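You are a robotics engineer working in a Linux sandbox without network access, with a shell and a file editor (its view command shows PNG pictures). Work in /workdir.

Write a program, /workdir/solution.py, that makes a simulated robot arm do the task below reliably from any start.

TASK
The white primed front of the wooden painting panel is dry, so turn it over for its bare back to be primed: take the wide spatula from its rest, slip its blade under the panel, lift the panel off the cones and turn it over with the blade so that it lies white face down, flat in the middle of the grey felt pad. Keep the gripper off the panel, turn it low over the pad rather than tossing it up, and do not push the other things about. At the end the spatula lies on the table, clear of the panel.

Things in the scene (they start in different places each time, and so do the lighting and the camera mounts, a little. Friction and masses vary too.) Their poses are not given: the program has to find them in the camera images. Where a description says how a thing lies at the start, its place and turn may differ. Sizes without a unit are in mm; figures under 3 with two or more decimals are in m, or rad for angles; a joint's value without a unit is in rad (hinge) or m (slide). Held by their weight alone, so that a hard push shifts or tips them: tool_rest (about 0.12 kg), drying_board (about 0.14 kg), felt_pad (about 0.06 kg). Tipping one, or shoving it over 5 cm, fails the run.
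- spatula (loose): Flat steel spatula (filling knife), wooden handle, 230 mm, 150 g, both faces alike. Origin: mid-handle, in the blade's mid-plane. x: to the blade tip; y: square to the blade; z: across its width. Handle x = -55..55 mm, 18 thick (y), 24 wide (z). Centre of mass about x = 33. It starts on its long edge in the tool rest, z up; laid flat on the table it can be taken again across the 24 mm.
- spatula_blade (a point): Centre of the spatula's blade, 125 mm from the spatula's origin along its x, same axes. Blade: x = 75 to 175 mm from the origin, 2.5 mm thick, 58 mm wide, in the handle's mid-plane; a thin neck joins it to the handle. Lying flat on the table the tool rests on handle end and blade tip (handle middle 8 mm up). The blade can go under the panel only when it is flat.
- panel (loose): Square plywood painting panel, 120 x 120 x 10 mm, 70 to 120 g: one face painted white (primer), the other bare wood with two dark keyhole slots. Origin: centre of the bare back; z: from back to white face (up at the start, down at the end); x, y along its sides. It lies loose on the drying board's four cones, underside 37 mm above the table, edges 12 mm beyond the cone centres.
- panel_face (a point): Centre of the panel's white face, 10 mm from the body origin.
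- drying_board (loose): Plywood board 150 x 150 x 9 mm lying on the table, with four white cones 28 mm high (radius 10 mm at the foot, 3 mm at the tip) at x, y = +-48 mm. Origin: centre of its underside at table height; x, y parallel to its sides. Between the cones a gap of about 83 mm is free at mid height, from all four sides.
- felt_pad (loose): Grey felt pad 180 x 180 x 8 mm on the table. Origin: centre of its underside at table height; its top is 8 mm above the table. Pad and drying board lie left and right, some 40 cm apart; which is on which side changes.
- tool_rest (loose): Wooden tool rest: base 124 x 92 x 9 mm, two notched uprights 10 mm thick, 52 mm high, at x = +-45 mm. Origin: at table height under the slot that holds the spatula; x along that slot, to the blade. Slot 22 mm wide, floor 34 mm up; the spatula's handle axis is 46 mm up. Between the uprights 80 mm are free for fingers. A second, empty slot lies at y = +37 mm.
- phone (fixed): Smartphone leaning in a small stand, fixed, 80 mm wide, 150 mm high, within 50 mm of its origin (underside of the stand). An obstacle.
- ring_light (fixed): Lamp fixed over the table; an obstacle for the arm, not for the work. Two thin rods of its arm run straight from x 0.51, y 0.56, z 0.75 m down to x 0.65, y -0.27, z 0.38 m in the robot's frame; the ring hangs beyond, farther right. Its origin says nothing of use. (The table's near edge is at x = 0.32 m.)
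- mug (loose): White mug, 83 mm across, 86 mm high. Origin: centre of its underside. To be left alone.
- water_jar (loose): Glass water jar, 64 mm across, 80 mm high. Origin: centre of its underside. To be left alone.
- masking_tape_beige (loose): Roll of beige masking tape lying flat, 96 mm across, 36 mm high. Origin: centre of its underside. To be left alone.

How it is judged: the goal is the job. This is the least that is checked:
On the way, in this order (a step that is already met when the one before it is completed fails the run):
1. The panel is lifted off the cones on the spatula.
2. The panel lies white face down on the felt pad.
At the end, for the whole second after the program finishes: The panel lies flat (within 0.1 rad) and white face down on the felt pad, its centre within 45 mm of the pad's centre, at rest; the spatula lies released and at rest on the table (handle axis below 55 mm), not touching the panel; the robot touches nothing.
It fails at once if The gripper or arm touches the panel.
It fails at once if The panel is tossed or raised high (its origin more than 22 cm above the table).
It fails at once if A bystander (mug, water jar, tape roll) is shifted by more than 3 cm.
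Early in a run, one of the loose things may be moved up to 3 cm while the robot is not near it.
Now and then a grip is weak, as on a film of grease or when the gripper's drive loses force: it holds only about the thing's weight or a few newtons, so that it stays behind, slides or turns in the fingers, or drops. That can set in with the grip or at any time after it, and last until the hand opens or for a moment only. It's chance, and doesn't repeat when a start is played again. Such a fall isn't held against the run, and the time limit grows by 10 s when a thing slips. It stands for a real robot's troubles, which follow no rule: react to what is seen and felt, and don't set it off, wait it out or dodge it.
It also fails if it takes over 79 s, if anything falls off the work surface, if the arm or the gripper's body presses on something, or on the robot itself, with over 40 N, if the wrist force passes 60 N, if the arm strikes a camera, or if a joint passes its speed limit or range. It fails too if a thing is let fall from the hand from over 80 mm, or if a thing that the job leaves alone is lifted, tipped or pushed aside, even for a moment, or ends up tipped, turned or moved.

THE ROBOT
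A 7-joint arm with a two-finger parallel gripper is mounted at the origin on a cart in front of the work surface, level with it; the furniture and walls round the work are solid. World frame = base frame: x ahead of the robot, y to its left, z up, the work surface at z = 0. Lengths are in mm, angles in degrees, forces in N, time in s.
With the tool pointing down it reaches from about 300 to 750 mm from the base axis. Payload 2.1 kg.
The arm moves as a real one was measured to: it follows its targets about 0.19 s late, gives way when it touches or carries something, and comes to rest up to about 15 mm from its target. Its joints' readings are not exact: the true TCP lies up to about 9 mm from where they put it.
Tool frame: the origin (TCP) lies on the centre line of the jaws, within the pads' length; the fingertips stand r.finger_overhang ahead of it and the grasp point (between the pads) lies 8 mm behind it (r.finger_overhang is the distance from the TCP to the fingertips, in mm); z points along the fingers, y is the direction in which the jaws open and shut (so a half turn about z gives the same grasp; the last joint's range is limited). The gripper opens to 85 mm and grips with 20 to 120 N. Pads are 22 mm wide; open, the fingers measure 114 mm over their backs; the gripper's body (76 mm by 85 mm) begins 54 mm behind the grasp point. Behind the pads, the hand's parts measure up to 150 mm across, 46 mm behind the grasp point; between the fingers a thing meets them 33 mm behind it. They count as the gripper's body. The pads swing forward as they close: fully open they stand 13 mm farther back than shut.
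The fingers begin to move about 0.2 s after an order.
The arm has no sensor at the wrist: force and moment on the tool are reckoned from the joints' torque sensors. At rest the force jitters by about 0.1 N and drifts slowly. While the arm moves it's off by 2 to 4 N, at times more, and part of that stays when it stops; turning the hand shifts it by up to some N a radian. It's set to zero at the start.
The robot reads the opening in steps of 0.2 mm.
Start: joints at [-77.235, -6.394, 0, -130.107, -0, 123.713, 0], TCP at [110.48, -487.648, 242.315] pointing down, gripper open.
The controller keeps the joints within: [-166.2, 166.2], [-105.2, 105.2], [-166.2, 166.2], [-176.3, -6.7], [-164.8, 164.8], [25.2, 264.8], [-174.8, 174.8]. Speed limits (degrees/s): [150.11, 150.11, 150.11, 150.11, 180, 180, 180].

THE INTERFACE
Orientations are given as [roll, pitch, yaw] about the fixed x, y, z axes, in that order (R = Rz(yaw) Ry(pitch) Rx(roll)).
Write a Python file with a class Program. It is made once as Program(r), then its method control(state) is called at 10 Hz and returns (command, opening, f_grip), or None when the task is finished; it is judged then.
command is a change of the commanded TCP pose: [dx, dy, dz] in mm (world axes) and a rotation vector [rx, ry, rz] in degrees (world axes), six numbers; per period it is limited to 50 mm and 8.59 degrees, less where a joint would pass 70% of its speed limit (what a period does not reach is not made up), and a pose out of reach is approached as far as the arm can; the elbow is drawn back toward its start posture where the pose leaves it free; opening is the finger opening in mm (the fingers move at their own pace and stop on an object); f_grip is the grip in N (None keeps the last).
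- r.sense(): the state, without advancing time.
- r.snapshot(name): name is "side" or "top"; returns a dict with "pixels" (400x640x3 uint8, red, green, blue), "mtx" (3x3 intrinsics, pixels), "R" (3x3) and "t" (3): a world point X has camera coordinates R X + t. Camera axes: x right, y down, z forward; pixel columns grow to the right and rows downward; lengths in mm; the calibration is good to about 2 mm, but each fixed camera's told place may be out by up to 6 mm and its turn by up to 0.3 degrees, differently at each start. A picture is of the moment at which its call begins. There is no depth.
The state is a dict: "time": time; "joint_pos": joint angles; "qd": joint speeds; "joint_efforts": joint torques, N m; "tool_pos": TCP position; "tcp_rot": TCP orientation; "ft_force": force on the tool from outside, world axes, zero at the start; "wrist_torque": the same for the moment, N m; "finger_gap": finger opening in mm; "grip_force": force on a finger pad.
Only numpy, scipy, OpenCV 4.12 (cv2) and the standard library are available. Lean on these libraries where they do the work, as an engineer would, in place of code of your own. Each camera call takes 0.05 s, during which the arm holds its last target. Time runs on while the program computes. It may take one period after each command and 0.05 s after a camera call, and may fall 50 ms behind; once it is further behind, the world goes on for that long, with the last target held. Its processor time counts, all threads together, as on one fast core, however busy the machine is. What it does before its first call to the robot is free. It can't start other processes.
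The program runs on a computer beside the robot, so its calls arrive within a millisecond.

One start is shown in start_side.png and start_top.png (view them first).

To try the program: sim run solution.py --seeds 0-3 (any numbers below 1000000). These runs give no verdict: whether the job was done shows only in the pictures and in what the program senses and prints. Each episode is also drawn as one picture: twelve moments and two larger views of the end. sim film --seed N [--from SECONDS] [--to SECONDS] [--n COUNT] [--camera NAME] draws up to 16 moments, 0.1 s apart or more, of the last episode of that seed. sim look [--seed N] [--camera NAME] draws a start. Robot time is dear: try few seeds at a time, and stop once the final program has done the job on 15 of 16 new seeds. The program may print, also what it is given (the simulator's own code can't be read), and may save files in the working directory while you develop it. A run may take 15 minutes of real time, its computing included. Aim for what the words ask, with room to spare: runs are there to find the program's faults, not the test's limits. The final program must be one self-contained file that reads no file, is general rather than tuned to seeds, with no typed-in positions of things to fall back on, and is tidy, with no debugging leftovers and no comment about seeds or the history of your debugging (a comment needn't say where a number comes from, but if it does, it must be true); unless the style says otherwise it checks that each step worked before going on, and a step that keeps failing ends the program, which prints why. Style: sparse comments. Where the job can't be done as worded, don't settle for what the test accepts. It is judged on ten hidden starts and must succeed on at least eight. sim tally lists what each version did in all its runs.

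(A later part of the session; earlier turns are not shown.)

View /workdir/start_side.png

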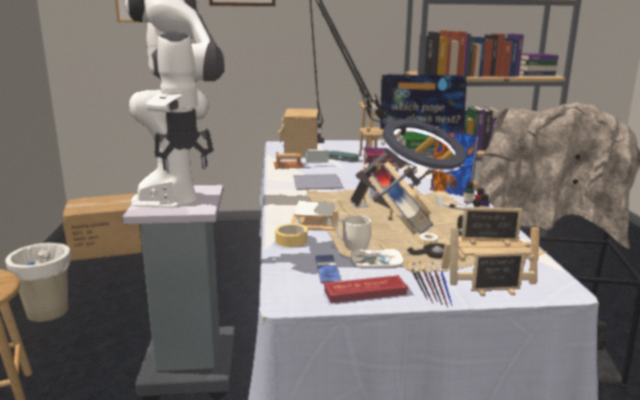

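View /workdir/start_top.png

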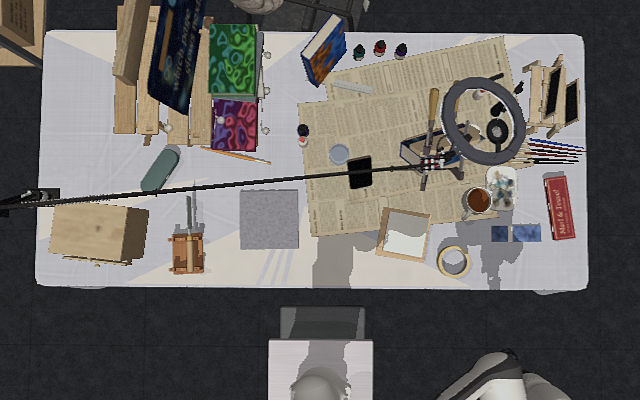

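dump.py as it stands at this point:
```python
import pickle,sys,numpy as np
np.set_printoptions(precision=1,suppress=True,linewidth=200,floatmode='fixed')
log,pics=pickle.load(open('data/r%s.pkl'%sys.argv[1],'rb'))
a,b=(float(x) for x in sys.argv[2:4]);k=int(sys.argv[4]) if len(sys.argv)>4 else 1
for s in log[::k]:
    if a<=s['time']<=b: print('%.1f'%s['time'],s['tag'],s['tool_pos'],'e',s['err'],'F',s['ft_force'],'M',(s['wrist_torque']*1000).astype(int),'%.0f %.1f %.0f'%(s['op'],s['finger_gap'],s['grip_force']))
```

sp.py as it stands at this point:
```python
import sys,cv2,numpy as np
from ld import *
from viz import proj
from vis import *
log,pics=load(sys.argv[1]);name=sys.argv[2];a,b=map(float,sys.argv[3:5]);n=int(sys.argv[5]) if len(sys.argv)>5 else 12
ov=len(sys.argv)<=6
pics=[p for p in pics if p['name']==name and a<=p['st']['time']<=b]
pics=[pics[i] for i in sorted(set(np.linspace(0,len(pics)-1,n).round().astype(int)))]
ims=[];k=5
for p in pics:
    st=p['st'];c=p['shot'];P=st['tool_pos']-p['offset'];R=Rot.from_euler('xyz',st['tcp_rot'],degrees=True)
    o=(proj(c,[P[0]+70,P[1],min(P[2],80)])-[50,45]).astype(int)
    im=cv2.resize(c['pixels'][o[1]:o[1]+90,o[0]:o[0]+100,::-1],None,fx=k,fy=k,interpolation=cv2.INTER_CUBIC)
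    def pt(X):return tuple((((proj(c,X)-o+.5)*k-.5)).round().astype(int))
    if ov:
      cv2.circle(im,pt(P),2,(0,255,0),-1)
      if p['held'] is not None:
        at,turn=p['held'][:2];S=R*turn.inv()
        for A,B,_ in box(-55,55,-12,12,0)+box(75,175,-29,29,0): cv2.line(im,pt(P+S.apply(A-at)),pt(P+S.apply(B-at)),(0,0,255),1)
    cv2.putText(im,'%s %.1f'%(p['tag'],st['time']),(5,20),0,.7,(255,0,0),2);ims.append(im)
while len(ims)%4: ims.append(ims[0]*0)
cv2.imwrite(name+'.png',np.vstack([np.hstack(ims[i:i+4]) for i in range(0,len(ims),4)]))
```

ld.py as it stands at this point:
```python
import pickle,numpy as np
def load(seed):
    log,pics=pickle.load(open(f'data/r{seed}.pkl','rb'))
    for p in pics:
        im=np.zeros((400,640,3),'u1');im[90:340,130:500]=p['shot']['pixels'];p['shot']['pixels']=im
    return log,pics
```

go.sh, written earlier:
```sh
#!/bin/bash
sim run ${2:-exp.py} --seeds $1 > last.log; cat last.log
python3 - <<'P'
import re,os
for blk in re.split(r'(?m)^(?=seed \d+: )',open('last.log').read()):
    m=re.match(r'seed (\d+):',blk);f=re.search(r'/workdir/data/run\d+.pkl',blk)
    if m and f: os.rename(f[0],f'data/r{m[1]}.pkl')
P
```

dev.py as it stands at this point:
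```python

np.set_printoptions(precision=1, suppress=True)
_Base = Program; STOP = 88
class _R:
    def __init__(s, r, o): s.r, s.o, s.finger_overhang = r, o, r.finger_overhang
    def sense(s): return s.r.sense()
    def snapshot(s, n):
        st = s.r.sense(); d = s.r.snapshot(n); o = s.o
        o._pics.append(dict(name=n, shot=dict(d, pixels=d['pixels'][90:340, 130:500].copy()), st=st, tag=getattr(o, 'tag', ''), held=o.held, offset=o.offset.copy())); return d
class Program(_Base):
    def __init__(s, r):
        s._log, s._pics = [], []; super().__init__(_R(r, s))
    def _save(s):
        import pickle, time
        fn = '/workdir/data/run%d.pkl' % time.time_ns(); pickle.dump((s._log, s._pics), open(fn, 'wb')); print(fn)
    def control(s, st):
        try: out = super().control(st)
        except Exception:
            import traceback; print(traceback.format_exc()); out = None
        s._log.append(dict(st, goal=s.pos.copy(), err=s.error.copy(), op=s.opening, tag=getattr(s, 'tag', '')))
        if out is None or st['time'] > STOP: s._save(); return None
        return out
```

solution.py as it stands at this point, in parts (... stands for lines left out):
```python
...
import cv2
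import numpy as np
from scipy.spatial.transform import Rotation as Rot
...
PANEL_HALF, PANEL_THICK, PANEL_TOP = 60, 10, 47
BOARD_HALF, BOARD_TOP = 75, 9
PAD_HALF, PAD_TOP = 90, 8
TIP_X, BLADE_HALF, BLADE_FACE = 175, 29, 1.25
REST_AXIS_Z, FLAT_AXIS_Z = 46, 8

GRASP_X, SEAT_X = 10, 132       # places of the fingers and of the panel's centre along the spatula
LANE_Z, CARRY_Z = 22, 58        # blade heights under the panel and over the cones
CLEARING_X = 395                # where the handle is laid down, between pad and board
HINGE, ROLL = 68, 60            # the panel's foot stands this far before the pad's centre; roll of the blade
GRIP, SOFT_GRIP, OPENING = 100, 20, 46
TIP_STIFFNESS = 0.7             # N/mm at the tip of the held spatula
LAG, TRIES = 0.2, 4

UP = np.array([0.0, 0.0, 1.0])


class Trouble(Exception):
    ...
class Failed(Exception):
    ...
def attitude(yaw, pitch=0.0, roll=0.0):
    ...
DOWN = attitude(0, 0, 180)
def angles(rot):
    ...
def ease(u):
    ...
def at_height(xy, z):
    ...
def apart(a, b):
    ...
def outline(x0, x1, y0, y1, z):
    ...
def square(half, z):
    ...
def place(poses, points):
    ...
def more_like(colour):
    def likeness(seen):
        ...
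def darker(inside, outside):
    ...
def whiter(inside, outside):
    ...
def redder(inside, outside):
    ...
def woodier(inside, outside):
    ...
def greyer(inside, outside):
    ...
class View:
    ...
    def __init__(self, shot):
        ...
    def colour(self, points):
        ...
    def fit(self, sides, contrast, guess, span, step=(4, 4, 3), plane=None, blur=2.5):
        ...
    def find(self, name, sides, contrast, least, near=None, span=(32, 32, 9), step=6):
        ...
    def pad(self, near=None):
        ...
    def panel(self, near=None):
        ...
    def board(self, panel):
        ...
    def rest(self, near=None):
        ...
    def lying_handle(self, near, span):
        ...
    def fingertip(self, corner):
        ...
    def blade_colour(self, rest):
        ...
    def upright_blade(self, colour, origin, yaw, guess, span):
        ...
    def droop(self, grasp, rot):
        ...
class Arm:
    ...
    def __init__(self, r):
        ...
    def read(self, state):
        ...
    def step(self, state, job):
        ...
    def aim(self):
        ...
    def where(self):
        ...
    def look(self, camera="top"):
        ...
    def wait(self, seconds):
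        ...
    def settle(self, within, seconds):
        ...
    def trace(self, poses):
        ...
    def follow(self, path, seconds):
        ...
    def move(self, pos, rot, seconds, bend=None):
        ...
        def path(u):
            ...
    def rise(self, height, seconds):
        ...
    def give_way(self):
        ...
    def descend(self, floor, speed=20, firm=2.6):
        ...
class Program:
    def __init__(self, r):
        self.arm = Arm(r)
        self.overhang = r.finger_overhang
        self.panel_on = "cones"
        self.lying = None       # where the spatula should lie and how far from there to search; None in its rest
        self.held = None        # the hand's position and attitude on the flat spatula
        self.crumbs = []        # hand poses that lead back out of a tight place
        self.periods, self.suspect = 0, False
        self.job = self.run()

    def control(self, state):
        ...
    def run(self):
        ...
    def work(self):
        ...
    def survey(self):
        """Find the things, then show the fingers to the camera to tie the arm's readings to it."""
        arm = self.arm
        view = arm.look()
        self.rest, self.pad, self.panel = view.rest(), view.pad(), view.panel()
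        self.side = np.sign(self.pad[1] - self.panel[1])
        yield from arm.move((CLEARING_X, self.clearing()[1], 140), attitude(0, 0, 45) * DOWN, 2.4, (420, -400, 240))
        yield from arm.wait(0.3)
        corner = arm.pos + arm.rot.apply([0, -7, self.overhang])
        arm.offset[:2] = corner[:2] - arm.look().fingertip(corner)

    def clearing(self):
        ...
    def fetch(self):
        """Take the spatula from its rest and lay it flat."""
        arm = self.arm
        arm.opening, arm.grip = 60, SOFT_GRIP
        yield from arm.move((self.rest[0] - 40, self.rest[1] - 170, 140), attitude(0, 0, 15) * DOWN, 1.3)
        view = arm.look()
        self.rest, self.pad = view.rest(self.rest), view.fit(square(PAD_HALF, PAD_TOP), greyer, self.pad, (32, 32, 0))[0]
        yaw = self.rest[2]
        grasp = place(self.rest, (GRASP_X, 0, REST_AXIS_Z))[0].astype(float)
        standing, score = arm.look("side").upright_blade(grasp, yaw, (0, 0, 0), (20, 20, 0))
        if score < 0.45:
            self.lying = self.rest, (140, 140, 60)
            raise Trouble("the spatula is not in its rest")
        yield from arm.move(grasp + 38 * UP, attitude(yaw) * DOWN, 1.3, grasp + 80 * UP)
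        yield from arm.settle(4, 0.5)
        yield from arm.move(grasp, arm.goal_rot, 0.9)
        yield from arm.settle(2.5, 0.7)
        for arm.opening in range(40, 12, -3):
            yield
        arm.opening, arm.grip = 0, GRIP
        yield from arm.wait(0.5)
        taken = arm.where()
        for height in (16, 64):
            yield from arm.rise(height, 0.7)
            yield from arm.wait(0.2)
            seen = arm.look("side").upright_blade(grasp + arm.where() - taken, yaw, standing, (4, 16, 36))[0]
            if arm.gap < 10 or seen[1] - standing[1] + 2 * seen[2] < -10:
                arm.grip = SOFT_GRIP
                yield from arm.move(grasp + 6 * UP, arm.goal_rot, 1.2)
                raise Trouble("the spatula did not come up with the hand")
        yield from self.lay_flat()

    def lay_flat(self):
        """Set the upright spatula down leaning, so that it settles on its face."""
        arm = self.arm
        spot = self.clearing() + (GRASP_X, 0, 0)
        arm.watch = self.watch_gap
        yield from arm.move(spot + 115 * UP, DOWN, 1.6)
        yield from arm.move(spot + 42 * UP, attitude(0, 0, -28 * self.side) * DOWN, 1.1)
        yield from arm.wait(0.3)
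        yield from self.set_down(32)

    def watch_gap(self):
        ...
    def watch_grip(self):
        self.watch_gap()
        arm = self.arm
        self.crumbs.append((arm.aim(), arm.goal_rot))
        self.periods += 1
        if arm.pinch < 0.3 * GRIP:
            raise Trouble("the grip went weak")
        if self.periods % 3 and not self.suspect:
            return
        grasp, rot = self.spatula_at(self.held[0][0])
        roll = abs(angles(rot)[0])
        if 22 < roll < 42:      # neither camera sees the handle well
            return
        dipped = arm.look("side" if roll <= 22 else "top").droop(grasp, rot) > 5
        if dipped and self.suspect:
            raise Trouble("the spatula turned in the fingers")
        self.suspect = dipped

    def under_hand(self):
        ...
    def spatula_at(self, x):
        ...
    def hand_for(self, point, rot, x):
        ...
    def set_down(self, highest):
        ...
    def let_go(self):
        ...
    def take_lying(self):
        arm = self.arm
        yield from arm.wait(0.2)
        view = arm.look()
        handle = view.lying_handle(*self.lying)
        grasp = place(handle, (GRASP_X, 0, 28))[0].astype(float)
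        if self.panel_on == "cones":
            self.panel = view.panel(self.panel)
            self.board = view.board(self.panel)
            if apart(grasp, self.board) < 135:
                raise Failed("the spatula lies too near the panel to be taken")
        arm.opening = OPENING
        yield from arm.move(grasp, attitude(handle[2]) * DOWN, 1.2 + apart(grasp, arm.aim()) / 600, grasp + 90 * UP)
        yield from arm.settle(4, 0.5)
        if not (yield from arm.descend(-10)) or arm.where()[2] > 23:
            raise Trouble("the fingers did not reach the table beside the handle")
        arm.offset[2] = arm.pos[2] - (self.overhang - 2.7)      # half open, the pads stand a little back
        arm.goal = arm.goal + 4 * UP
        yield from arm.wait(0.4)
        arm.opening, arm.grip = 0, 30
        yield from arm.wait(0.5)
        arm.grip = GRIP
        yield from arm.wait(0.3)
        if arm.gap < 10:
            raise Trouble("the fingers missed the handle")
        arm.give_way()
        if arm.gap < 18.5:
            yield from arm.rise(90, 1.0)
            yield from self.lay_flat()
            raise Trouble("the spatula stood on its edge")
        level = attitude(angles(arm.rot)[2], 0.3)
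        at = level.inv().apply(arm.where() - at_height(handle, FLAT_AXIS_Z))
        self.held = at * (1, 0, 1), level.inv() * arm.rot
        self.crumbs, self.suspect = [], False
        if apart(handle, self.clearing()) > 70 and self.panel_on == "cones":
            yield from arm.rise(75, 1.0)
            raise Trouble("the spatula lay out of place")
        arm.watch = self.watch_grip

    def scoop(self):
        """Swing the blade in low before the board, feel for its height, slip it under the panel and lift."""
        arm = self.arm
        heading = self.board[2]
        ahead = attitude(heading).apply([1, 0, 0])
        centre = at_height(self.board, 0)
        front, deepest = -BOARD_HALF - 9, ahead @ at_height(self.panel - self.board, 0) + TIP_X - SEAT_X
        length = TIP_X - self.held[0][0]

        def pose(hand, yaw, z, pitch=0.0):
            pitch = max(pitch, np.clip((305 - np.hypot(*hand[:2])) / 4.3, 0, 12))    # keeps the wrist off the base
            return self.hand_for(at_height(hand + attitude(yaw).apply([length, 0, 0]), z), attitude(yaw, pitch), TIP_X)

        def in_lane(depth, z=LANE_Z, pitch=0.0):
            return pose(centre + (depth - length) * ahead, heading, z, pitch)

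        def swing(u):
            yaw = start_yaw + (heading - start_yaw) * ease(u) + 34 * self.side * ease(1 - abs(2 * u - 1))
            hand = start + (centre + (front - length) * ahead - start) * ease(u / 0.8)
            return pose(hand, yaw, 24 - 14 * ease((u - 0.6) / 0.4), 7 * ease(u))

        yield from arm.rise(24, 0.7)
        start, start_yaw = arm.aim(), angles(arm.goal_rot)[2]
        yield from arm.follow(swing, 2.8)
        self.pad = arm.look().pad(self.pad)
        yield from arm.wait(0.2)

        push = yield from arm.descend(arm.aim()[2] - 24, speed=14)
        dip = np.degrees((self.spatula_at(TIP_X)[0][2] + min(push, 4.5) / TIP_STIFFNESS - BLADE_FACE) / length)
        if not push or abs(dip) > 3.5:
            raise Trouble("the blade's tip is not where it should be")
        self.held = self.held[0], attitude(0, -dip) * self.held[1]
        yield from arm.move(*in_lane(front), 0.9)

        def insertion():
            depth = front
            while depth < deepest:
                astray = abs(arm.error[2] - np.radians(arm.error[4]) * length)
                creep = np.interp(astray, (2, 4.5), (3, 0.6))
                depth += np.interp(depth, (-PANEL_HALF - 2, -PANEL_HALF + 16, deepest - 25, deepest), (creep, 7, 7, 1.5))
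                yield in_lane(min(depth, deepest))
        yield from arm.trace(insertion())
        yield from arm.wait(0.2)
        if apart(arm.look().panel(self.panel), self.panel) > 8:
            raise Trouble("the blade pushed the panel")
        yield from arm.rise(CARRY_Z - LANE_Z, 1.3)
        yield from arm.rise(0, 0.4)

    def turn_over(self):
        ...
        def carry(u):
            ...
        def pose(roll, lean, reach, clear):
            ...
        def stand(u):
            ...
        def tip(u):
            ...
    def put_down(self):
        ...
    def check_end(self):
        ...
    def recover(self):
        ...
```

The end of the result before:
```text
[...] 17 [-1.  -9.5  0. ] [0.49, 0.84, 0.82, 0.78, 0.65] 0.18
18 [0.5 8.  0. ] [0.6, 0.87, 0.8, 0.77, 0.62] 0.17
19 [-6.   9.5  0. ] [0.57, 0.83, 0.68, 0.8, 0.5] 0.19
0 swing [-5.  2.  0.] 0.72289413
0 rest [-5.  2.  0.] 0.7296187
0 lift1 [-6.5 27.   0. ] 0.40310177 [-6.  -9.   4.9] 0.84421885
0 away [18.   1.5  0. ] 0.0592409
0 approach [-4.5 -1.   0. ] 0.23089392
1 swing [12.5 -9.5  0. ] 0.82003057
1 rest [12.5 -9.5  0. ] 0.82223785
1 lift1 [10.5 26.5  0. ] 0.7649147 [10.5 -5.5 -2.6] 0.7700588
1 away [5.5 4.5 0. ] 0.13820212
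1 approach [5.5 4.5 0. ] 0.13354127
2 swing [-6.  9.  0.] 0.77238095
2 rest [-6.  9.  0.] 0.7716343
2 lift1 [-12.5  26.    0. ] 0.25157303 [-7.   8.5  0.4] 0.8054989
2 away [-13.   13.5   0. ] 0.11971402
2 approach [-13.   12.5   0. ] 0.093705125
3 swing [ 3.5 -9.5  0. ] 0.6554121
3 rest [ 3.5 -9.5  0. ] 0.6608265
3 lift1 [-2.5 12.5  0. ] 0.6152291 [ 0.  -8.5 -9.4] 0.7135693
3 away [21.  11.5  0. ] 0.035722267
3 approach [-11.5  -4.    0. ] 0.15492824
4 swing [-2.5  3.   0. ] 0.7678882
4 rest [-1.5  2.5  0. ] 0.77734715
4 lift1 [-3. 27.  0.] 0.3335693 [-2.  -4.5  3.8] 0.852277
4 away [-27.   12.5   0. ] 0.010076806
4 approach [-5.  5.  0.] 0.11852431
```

```bash
cd /workdir; python3 - <<'E'
s=open('solution.py').read()
def rep(a,b):
    global s
    assert s.count(a)==1,a
    s=s.replace(a,b)
rep('''        view = arm.look()
        self.rest, self.pad = view.rest(self.rest), view.fit(square(PAD_HALF, PAD_TOP), greyer, self.pad, (32, 32, 0))[0]
''','''        self.rest = arm.look().rest(self.rest)
''')
rep('''        standing, score = arm.look("side").upright_blade(grasp, yaw, (0, 0, 0), (20, 20, 0))
        if score < 0.45:
''','''        view = arm.look("side")
        if self.steel is None:
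            self.steel = view.blade_colour(self.rest)
        standing, score = view.upright_blade(self.steel, grasp, yaw, (0, 0, 0), (20, 20, 0))
        if score < 0.3:
''')
rep("for height in (16, 64):\n            yield from arm.rise(height, 0.7)","for height in (16, 28):\n            yield from arm.rise(height, 0.6)")
rep('''            seen = arm.look("side").upright_blade(grasp + arm.where() - taken, yaw, standing, (4, 16, 36))[0]
            if arm.gap < 10 or seen[1] - standing[1] + 2 * seen[2] < -10:
''','''            seen, _ = arm.look("side").upright_blade(self.steel, grasp + arm.where() - taken, yaw, standing, (4, 16, 36))
            sag = standing[1] - seen[1] - np.radians(seen[2]) * (125 - GRASP_X)
            if arm.gap < 10 or arm.pinch < WEAK_GRIP or sag > 11:
''')
rep("arm.move(grasp + 6 * UP, arm.goal_rot, 1.2)","arm.move(grasp + 3 * UP, arm.goal_rot, 1.2)\n                yield from arm.wait(0.3)")
rep("arm.move(spot + 115 * UP, DOWN, 1.6)","arm.move(spot + 125 * UP, DOWN, 1.8, at_height(arm.aim(), 150))")
rep("GRIP, SOFT_GRIP, OPENING = 100, 20, 46","GRIP, WEAK_GRIP, SOFT_GRIP, OPENING = 100, 65, 20, 46")
rep("arm.pinch < 0.3 * GRIP","arm.pinch < WEAK_GRIP")
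rep("        self.crumbs = []        #","        self.steel = None       # the blade's colour in the side camera\n        self.crumbs = []        #")
rep("        arm.grip = GRIP\n        yield from arm.wait(0.3)","        arm.grip = GRIP\n        yield from arm.wait(0.4)")
rep('''        view = arm.look()
        handle = view.lying_handle''','''        view = arm.look()
        self.pad = view.pad(self.pad)
        handle = view.lying_handle''')
rep("        self.pad = arm.look().pad(self.pad)\n        yield from arm.wait(0.2)","        yield from arm.wait(0.3)")
rep('''        self.rest = arm.look().rest(self.rest)
''','''        view = arm.look()
        self.rest = view.rest(self.rest)
''')
open('solution.py','w').write(s)
E
cat > dev.py <<'E'

np.set_printoptions(precision=1, suppress=True)
_Base = Program; FAULT = None
class _R:
    def __init__(s, r, o): s.r, s.o, s.finger_overhang = r, o, r.finger_overhang
    def sense(s): return s.r.sense()
    def snapshot(s, n):
        st = s.r.sense(); d = s.r.snapshot(n); o = s.o
        if len(o._pics) < 210: o._pics.append(dict(name=n, shot=dict(d, pixels=d['pixels'][90:340, 130:500].copy()), st=st, tag=o._tag, held=o.held, offset=o.arm.offset.copy()))
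        return d
_notes = []
def _wrap(cls, name, fmt):
    f = getattr(cls, name)
    def g(*a, **k):
        r = f(*a, **k); _notes.append(fmt(a, r)); return r
    setattr(cls, name, g)
_wrap(View, 'fit', lambda a, r: '%s%s%.2f' % (a[2].__name__[:4], r[0], r[1]))
_wrap(View, 'droop', lambda a, r: '%d' % r)
class Program(_Base):
    def __init__(s, r):
        s._log, s._pics, s._tag, s._t0, s._f, s._h = [], [], 'start', 0, 0, None; super().__init__(_R(r, s))
    def _save(s):
        import pickle, time
        fn = '/workdir/data/run%d.pkl' % time.time_ns(); pickle.dump((s._log, s._pics), open(fn, 'wb')); print(fn)
    def control(s, st):
        if s._f == 1 and FAULT[4]: st = dict(st, grip_force=100.)
        try: out = super().control(st)
        except Exception:
            import traceback; print(traceback.format_exc()); out = None
        g, names = s.job, []
        while g is not None and getattr(g, 'gi_frame', None) is not None: names.append(g.gi_code.co_name); g = g.gi_yieldfrom
        tag = ([n for n in names if hasattr(_Base, n)] or ['end'])[-1]
        if s.held is not None and s._h is not None and s.held is not s._h: _notes.append('DIP%.1f' % np.degrees((s._h[1] * s.held[1].inv()).as_rotvec()[1]))
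        s._h = s.held
        if tag != s._tag:
            if _notes: print('  %.1f' % s._t0, s._tag, ' '.join(_notes)); _notes.clear()
            s._tag, s._t0 = tag, st['time']
        a = s.arm
        if FAULT and out is not None:
            if s._f == 0 and tag == FAULT[0] and st['time'] - s._t0 > FAULT[1]: s._f, s._ft = 1, st['time']; print('FAULT at', st['time'])
            if s._f == 1:
                if out[1] > 30 or st['time'] - s._ft > FAULT[2] + 0.4: s._f = 2
                elif st['time'] - s._ft < FAULT[2]: out = out[0], FAULT[3], out[2]
        s._log.append(dict(st, goal=a.goal.copy(), err=a.error.copy(), op=a.opening, tag=tag))
        if out is None or st['time'] > 88: s._save(); return None
        return out
E
cat solution.py dev.py > exp.py; ./go.sh 11-14
```

```text
seed 11: ran (51.22 s, 0.12 s of it while the program computed)
  peaks (forces smoothed over 0.04 s; joint_speed as a share of its limit): {'wrist_N': 10.27, 'joint_speed': 0.47}
  printed:
      0.0 start redd[511.3 361.5 -28. ]0.57 grey[ 456.2 -255.6    4. ]0.84 whit[538.5 177.    0. ]0.81
      0.0 survey dark[386.4 -18.4   0. ]0.55
      2.9 fetch redd[511.3 361.5 -28. ]0.57 <lam[0.  2.5 0. ]0.62 <lam[ 1.   5.  -1.1]0.76 <lam[ 0.5 -0.5  0.8]0.74
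      16.4 take_lying grey[ 448.2 -230.6    3.6]0.71 wood[396.3 -38.7  -4.6]0.80 whit[538.5 177.    0.4]0.80 wood[538.  174.5  -3. ]0.83
      20.8 scoop -1 -2 -2 -2 -1 -1 -1 -1 0 -1 -1 -2 DIP0.7 -2 -2 -3 -3 -2 -2 -2 -3 -2 -2 -2 -2 -2 whit[538.5 177.    0.4]0.70 -1 -1 1 -5 -4 -4
      33.0 turn_over -4 -2 -2 -2 -2 -3 -2 -3 whit[ 465.9 -133.6   -6.7]0.55 -2 -2 -3 -2 -1 -2 -2 0 0 -1 -1 -2 -1 -1 -1
    The panel lies bare side up, 5 mm from the middle of the pad.
      48.9 check_end grey[ 447.8 -230.6    3.6]0.84 wood[ 451.5 -233.8  -11.4]0.93
    /workdir/data/run1799224067677982823.pkl
seed 12: ran (89.39 s, 0.29 s of it while the program computed)
  peaks (forces smoothed over 0.04 s; joint_speed as a share of its limit): {'wrist_N': 13.13, 'joint_speed': 0.5}
  printed:
      0.0 start redd[449.4 408.2  -4. ]0.65 grey[ 461.9 -204.4   13.5]0.86 whit[431.2 247.5  17. ]0.78
      0.0 survey dark[395.5  50.8   0. ]0.49
      3.0 fetch redd[449.4 408.2  -4. ]0.64 <lam[-15.   -6.5   0. ]0.62 <lam[-14.5  -6.   -0.8]0.64 <lam[-17.    0.5  -3.4]0.70
      17.4 take_lying grey[ 448.9 -195.4   13.9]0.77 wood[396.6  18.8  -3.1]0.86 whit[431.2 247.5  16.6]0.78 wood[427.2 248.   15.5]0.85
    22.9 s: the grip went weak
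      21.7 scoop 1 1 0
      28.4 take_lying grey[ 448.9 -194.9   13.5]0.77 wood[392.2  31.3  -0.7]0.88 whit[431.2 247.5  16.6]0.78 wood[427.2 248.   15.5]0.85 1
    43.4 s: the spatula turned in the fingers
      32.7 scoop 1 1 0 31 2 0 0 0 0 0 0 0 DIP0.4 -1 0 -1 0 1 2 -1 -1 0 0 0 0 3 whit[431.2 247.5  16.6]0.69 6 6
      55.6 take_lying grey[ 448.9 -194.9   13.5]0.78 wood[392.5  30.5  -0.3]0.89 whit[431.2 247.5  16.6]0.78 wood[427.2 248.   15.5]0.85
    71.0 s: the spatula turned in the fingers
      59.9 scoop 1 2 0 0 3 0 0 0 0 -1 0 0 DIP0.8 -2 -1 -1 -1 -1 -1 0 1 0 0 0 0 4 whit[431.2 247.5  16.6]0.70 6 5 6 7
    /workdir/data/run1799224134047537093.pkl
seed 13: ran (51.75 s, 0.2 s of it while the program computed)
  peaks (forces smoothed over 0.04 s; joint_speed as a share of its limit): {'wrist_N': 12.09, 'joint_speed': 0.47}
  printed:
      0.0 start redd[488.2 411.6 -16. ]0.55 grey[ 439.4 -255.6    2.5]0.85 whit[482.2 198.   10. ]0.72
      0.0 survey dark[397.7  -3.9   0. ]0.37
      3.0 fetch redd[488.2 411.6 -16. ]0.55 <lam[-8.5 -2.5  0. ]0.72 <lam[-9.5 -0.5 -1.1]0.81 <lam[-10.5   4.   -2.2]0.60
      16.6 take_lying grey[ 433.4 -282.1    2.5]0.72 wood[395.7 -31.7  -2.4]0.79 whit[482.8 198.    9.6]0.72 wood[486.2 196.5  11.1]0.78
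      20.9 scoop -1 1 2 2 1 1 -1 -1 -1 -1 -2 -2 DIP0.4 -1 -1 -1 -1 -1 -1 -1 0 0 0 1 -1 whit[482.8 198.   10.4]0.59 1 2 4 -3 0 1
      33.2 turn_over 1 0 -2 -1 -1 -1 1 -1 1 0 whit[ 453.4 -184.7  -13.1]0.46 -1 0 -1 -1 -2 -2 -3 -1 -1 -1 -1 -1 -1 -1 -1
    The panel lies bare side up, 2 mm from the middle of the pad.
      49.4 check_end grey[ 433.4 -282.1    2.5]0.83 wood[ 435.2 -280.9  -13.1]0.91
    /workdir/data/run1799224025618911300.pkl
seed 14: ran (26.59 s, 0.84 s of it while the program computed)
  peaks (forces smoothed over 0.04 s; joint_speed as a share of its limit): {'wrist_N': 36.06, 'joint_speed': 0.41}
  printed:
      0.0 start redd[416.8 395.8  21. ]0.58 grey[ 469.4 -169.4   12.5]0.92 whit[420.  239.2   2. ]0.74
      0.0 survey dark[390.9  63.    0. ]0.40
      3.0 fetch redd[416.8 395.8  21. ]0.58 <lam[-1.5 -5.   0. ]0.74 <lam[ -3.  -12.    4.5]0.77 <lam[-4.  -5.   0.8]0.77
    11.6 s: the spatula was dropped
    15.5 s: the hand ran into something
      13.5 take_lying grey[ 490.4 -174.9   12.1]0.92 wood[418.7 378.5  22.7]0.64 whit[420.  239.2   1.6]0.75 wood[419.  236.2   1.6]0.78
    19.5 s: the hand ran into something
      17.4 take_lying grey[ 490.4 -174.9   12.1]0.91 wood[418.2 378.   20.1]0.64 whit[420.  239.2   1.6]0.75 wood[419.  236.8   1.6]0.78
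    23.4 s: the hand ran into something
      21.4 take_lying grey[ 490.4 -174.9   12.1]0.91 wood[417.7 379.5  20.9]0.67 whit[420.  239.2   1.6]0.75 wood[419.  236.2   1.6]0.78
    Giving up: still not done after 4 tries
    /workdir/data/run1799223968398774381.pkl
seed 11 drawn, picture: /workdir/pics/film_34_11.png
seed 12 drawn, picture: /workdir/pics/film_34_12.png
seed 13 drawn, picture: /workdir/pics/film_34_13.png
seed 14 drawn, picture: /workdir/pics/film_34_14.png
4 run
```

```bash
cd /workdir; python3 dump.py 14 9 12.5; python3 dump.py 12 21.2 23.5; python3 sp.py 12 side 38 44 8; mv side.png a.png; python3 sp.py 14 side 3 14 4 x; python3 sp.py 14 top 3 22 4 x; python3 -c "
import cv2,numpy as np
from ld import *
p=[p for p in load(14)[1] if p['name']=='top'][3]
im=cv2.resize(p['shot']['pixels'][180:280,150:250,::-1],(500,500),interpolation=cv2.INTER_CUBIC)
cv2.imwrite('a.png',np.vstack([cv2.imread('a.png'),cv2.imread('side.png'),np.hstack([im,im*0,im*0,im*0])]))"
```

View /workdir/a.png

```text
9.0 fetch [428.6 390.1  44.2] e [-0.4 -0.7  1.8  0.0 -0.1 -0.0] F [ 0.0  1.0 -2.1] M [-81  63 -56] 0 17.0 50
9.1 fetch [428.6 390.2  44.3] e [-0.4 -0.8  1.7  0.0 -0.1 -0.0] F [ 0.6  0.8 -1.1] M [-19  67 -69] 0 16.1 98
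9.2 fetch [428.6 390.1  44.2] e [-0.4 -0.7  1.8  0.0 -0.1 -0.0] F [0.6 0.6 0.1] M [-87 108 -84] 0 16.1 98
9.3 fetch [428.6 390.1  44.2] e [-0.4 -0.7  1.8  0.0 -0.1 -0.0] F [ 0.6  0.5 -0.0] M [-65  93 -75] 0 16.1 98
9.4 fetch [428.6 390.1  44.2] e [-0.4 -0.7  1.8  0.0 -0.1 -0.0] F [ 0.5  0.5 -0.2] M [-55  81 -82] 0 16.1 98
9.5 fetch [428.6 390.1  44.3] e [-0.5 -0.7  1.7  0.0 -0.1 -0.0] F [ 0.6  0.5 -0.4] M [-38  92 -69] 0 16.1 98
9.6 fetch [428.6 390.1  44.3] e [-0.5 -0.7  1.7  0.0 -0.1 -0.0] F [ 0.6  0.7 -1.1] M [-28  65 -90] 0 16.1 98
9.7 fetch [428.7 390.2  44.7] e [-0.6 -0.8  2.5  0.0 -0.1  0.0] F [-0.0  0.4 -1.5] M [-21 110 -22] 0 16.1 98
9.8 fetch [429.3 390.8  46.2] e [-1.2 -1.4  3.9 -0.1  0.0  0.0] F [-0.2  0.5 -3.0] M [-141   22  -22] 0 16.1 98
9.9 fetch [430.5 391.8  49.5] e [-2.4 -2.4  4.5 -0.3  0.2  0.0] F [-0.7  0.5 -3.7] M [-192  -46   21] 0 16.1 98
10.0 fetch [432.2 393.0  53.9] e [-4.0 -3.6  3.9 -0.6  0.6 -0.0] F [-0.2  1.7 -2.2] M [-228   18  -82] 0 16.1 98
10.1 fetch [432.9 393.2  58.2] e [-4.7 -3.8  2.6 -0.6  0.7 -0.0] F [ 1.2  0.5 -2.2] M [-113   87 -109] 0 16.1 98
10.2 fetch [432.4 392.9  61.5] e [-4.3 -3.5  0.5 -0.5  0.6  0.0] F [ 0.6 -0.3 -2.2] M [-76  76 -31] 0 16.1 98
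10.3 fetch [430.9 392.2  63.7] e [-2.8 -2.8 -1.7 -0.3  0.4  0.0] F [ 0.4 -0.0 -2.6] M [-115   52  -39] 0 16.1 98
10.4 fetch [430.1 391.8  63.9] e [-2.0 -2.4 -1.3 -0.2  0.2  0.0] F [ 0.4  0.1 -2.8] M [-113   51  -35] 0 16.1 98
10.6 fetch [429.7 391.4  64.7] e [-1.5 -2.0 -0.7 -0.1  0.1 -0.0] F [ 0.4  0.0 -2.4] M [-61  88 -31] 0 16.1 98
10.7 fetch [429.6 390.9  67.6] e [-1.5 -1.5  1.7 -0.0  0.1  0.0] F [ 0.3  0.9 -2.8] M [-113   75  -69] 0 16.1 98
10.8 fetch [429.8 390.4  73.0] e [-1.6 -1.0  3.0 -0.0  0.1  0.0] F [-0.1  0.8 -3.1] M [-139   13  -23] 0 16.1 98
10.8 fetch [429.9 390.2  80.2] e [-1.8 -0.8  2.5 -0.0  0.1  0.0] F [ 1.2  0.9 -2.4] M [-120   87 -143] 0 16.1 98
10.9 fetch [429.9 390.2  87.4] e [-1.8 -0.8  0.5 -0.0  0.2  0.0] F [ 1.7  1.3 -1.7] M [-111  118 -211] 0 16.1 98
11.1 lay_flat [429.5 390.3  92.4] e [-1.4 -0.9 -2.4 -0.1  0.2  0.0] F [ 0.1  1.7 -2.6] M [-214  -12 -101] 0 16.1 98
11.2 lay_flat [428.2 389.7  94.0] e [-0.0 -0.3 -4.0 -0.1  0.2 -0.0] F [-0.2  0.6 -2.8] M [-155    0  -14] 0 16.1 98
11.3 lay_flat [427.2 388.9  93.0] e [ 1.0  0.4 -2.7  0.0  0.1 -0.0] F [ 0.5  0.5 -2.6] M [-135   85  -76] 0 16.1 98
11.4 lay_flat [426.9 388.3  92.5] e [ 1.2  1.1 -1.5  0.0 -0.0  0.0] F [ 0.6  0.9 -2.3] M [-112   15  -88] 0 17.8 11
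11.5 lay_flat [427.7 387.7  93.4] e [ 0.4  1.3  0.6 -0.0 -0.0 -0.3] F [ 0.2  0.8 -0.9] M [-37  78 -77] 0 17.8 2
11.6 let_go [429.0 386.4  96.8] e [-1.0  1.0  1.6 -0.1 -0.0 -0.7] F [ 0.9  1.2 -1.0] M [ -65   64 -131] 46 2.3 0
11.7 let_go [430.7 383.5 102.7] e [-2.9  0.2  1.1 -0.1  0.0 -0.8] F [ 1.4  1.2 -1.1] M [-122   38 -163] 46 0.0 0
11.8 let_go [431.6 380.0 109.0] e [-4.2 -3.4  0.6 -0.1  0.1 -1.4] F [ 0.4 -0.0 -1.0] M [-134  -42  -30] 46 0.0 0
11.9 let_go [430.8 378.1 113.1] e [-3.4 -1.5 -3.5 -0.2  0.2 -0.9] F [ 0.7  0.9 -0.6] M [-138   -1 -105] 46 13.2 0
12.0 let_go [428.7 376.9 114.3] e [-1.3 -0.3 -4.7 -0.1  0.2 -0.4] F [ 0.6  0.7 -0.9] M [-129   12  -86] 46 28.4 0
12.1 let_go [426.2 375.8 113.2] e [ 1.2  0.8 -3.6  0.0 -0.0 -0.2] F [ 0.6  1.3 -0.5] M [-121   53 -151] 46 43.3 0
12.2 let_go [424.4 374.9 111.7] e [ 3.0  1.7 -2.1  0.2 -0.2 -0.1] F [ 0.2  0.9 -0.8] M [-85  50 -86] 46 46.0 0
12.3 let_go [423.9 374.4 111.1] e [ 3.5  2.3 -1.5  0.2 -0.2 -0.1] F [ 0.5  0.7 -0.5] M [ -42   80 -103] 46 46.0 0
12.4 let_go [424.2 374.1 111.3] e [ 3.2  2.6 -1.6  0.2 -0.2  0.0] F [ 0.4  0.5 -0.4] M [-14  95 -79] 46 46.0 0
12.5 let_go [425.4 373.8 113.5] e [ 2.0  2.7  0.0  0.1 -0.1  0.2] F [ 0.8  1.5 -2.0] M [-135   18 -138] 46 46.0 0
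21.2 take_lying [407.5   7.6  11.8] e [-3.0 -0.4  0.1  0.1  0.5 -0.0] F [-0.6 -0.7 -1.7] M [105 -15  76] 0 23.4 30
21.3 take_lying [407.6   7.5  11.8] e [-3.0 -0.3 -0.0  0.1  0.6 -0.0] F [-0.6 -0.5 -1.4] M [123 -76  87] 0 23.4 30
21.4 take_lying [407.6   7.4  11.8] e [-3.0 -0.1  0.0  0.2  0.6 -0.0] F [-0.9 -0.5 -1.9] M [ 97 -54  96] 0 21.5 102
21.5 take_lying [407.5   7.2  11.8] e [-3.0 -0.0  0.0  0.2  0.6 -0.0] F [-0.6 -0.6 -1.7] M [103 -22  60] 0 21.5 102
21.6 take_lying [407.5   7.2  11.8] e [-3.0  0.0  0.0  0.2  0.5 -0.0] F [-0.7 -0.7 -1.4] M [156 -52  70] 0 21.5 102
21.7 scoop [407.5   7.2  11.8] e [-3.0  0.0  0.0  0.2  0.5 -0.0] F [-0.6 -0.7 -0.8] M [175 -99  59] 0 21.5 102
21.8 scoop [407.5   7.2  11.8] e [ 0.0  0.0  0.0  0.2  0.5 -0.0] F [-0.5 -0.5 -0.3] M [ 169 -174   68] 0 21.5 102
21.9 scoop [407.5   7.2  11.8] e [ 0.0  0.0  0.0  0.2  0.5 -0.0] F [ 0.0 -0.6 -0.7] M [ 137 -205   57] 0 21.5 102
22.1 scoop [406.8   7.2  12.1] e [0.7 0.0 2.8 0.2 0.2 0.1] F [-0.5 -0.1 -1.8] M [ 15 -20  84] 0 21.5 102
22.2 scoop [406.3   7.1  13.1] e [ 1.2  0.1  5.0  0.2 -0.1  0.3] F [-0.8 -0.3 -2.0] M [ 89 -33  89] 0 21.5 102
22.3 scoop [406.6   6.9  16.3] e [ 0.9  0.3  4.9  0.2 -0.3  0.3] F [-0.7 -0.2 -2.9] M [-97   1 116] 0 21.5 102
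22.4 scoop [408.5   6.6  25.0] e [-1.0  0.7  3.7  0.2 -0.1  0.3] F [ 0.5 -0.3 -1.8] M [ 17 206 -99] 0 21.5 102
22.5 scoop [409.9   6.5  30.8] e [-2.4  0.7  1.4  0.2  0.0  0.2] F [-0.4 -1.6 -2.2] M [218  33 -26] 0 21.5 102
22.6 scoop [410.9   6.7  35.4] e [-3.4  0.6 -1.0  0.2  0.2  0.1] F [-0.6 -0.8 -2.5] M [-64  83  30] 0 21.5 102
22.8 scoop [409.0   7.7  35.8] e [-2.1  0.0 -4.0  0.1 -0.3 -0.2] F [-0.5 -0.9 -0.9] M [ 216 -139   28] 0 21.5 101
22.9 recover [404.3   8.6  33.6] e [ 0.7  0.5 -5.6 -0.0 -1.1 -0.7] F [ 0.6 -1.2 -0.6] M [ 313   91 -159] 0 23.6 16
23.0 recover [399.2  10.7  31.0] e [ 3.3  0.3 -2.8 -0.0 -1.4 -0.4] F [-0.6 -0.9 -0.4] M [ 338 -159   56] 0 23.4 22
23.1 recover [396.0  13.6  28.9] e [ 0.8  1.6 -0.4 -0.0 -1.1 -1.3] F [-1.1 -1.3 -0.9] M [ 521 -141   -3] 0 23.4 22
23.2 recover [395.0  15.6  27.9] e [ 1.8 -0.3  0.6 -0.1 -0.7 -0.9] F [-0.4 -0.8 -1.9] M [246  79 -52] 0 23.4 22
23.3 recover [395.2  16.2  27.7] e [ 1.6 -0.9  0.8 -0.1 -0.4 -0.4] F [-0.3 -1.5 -1.3] M [ 482   84 -137] 0 23.4 22
23.4 put_down [396.3  15.4  28.1] e [ 0.5 -0.1  0.4 -0.1 -0.2 -0.4] F [-1.1 -0.7 -1.4] M [ 270 -137  100] 0 23.4 22
23.5 put_down [397.9  13.2  28.7] e [ 4.7 -2.3 -0.6 -0.1 -0.1  0.9] F [-0.4 -0.5 -1.5] M [155  54   7] 0 23.4 22
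```

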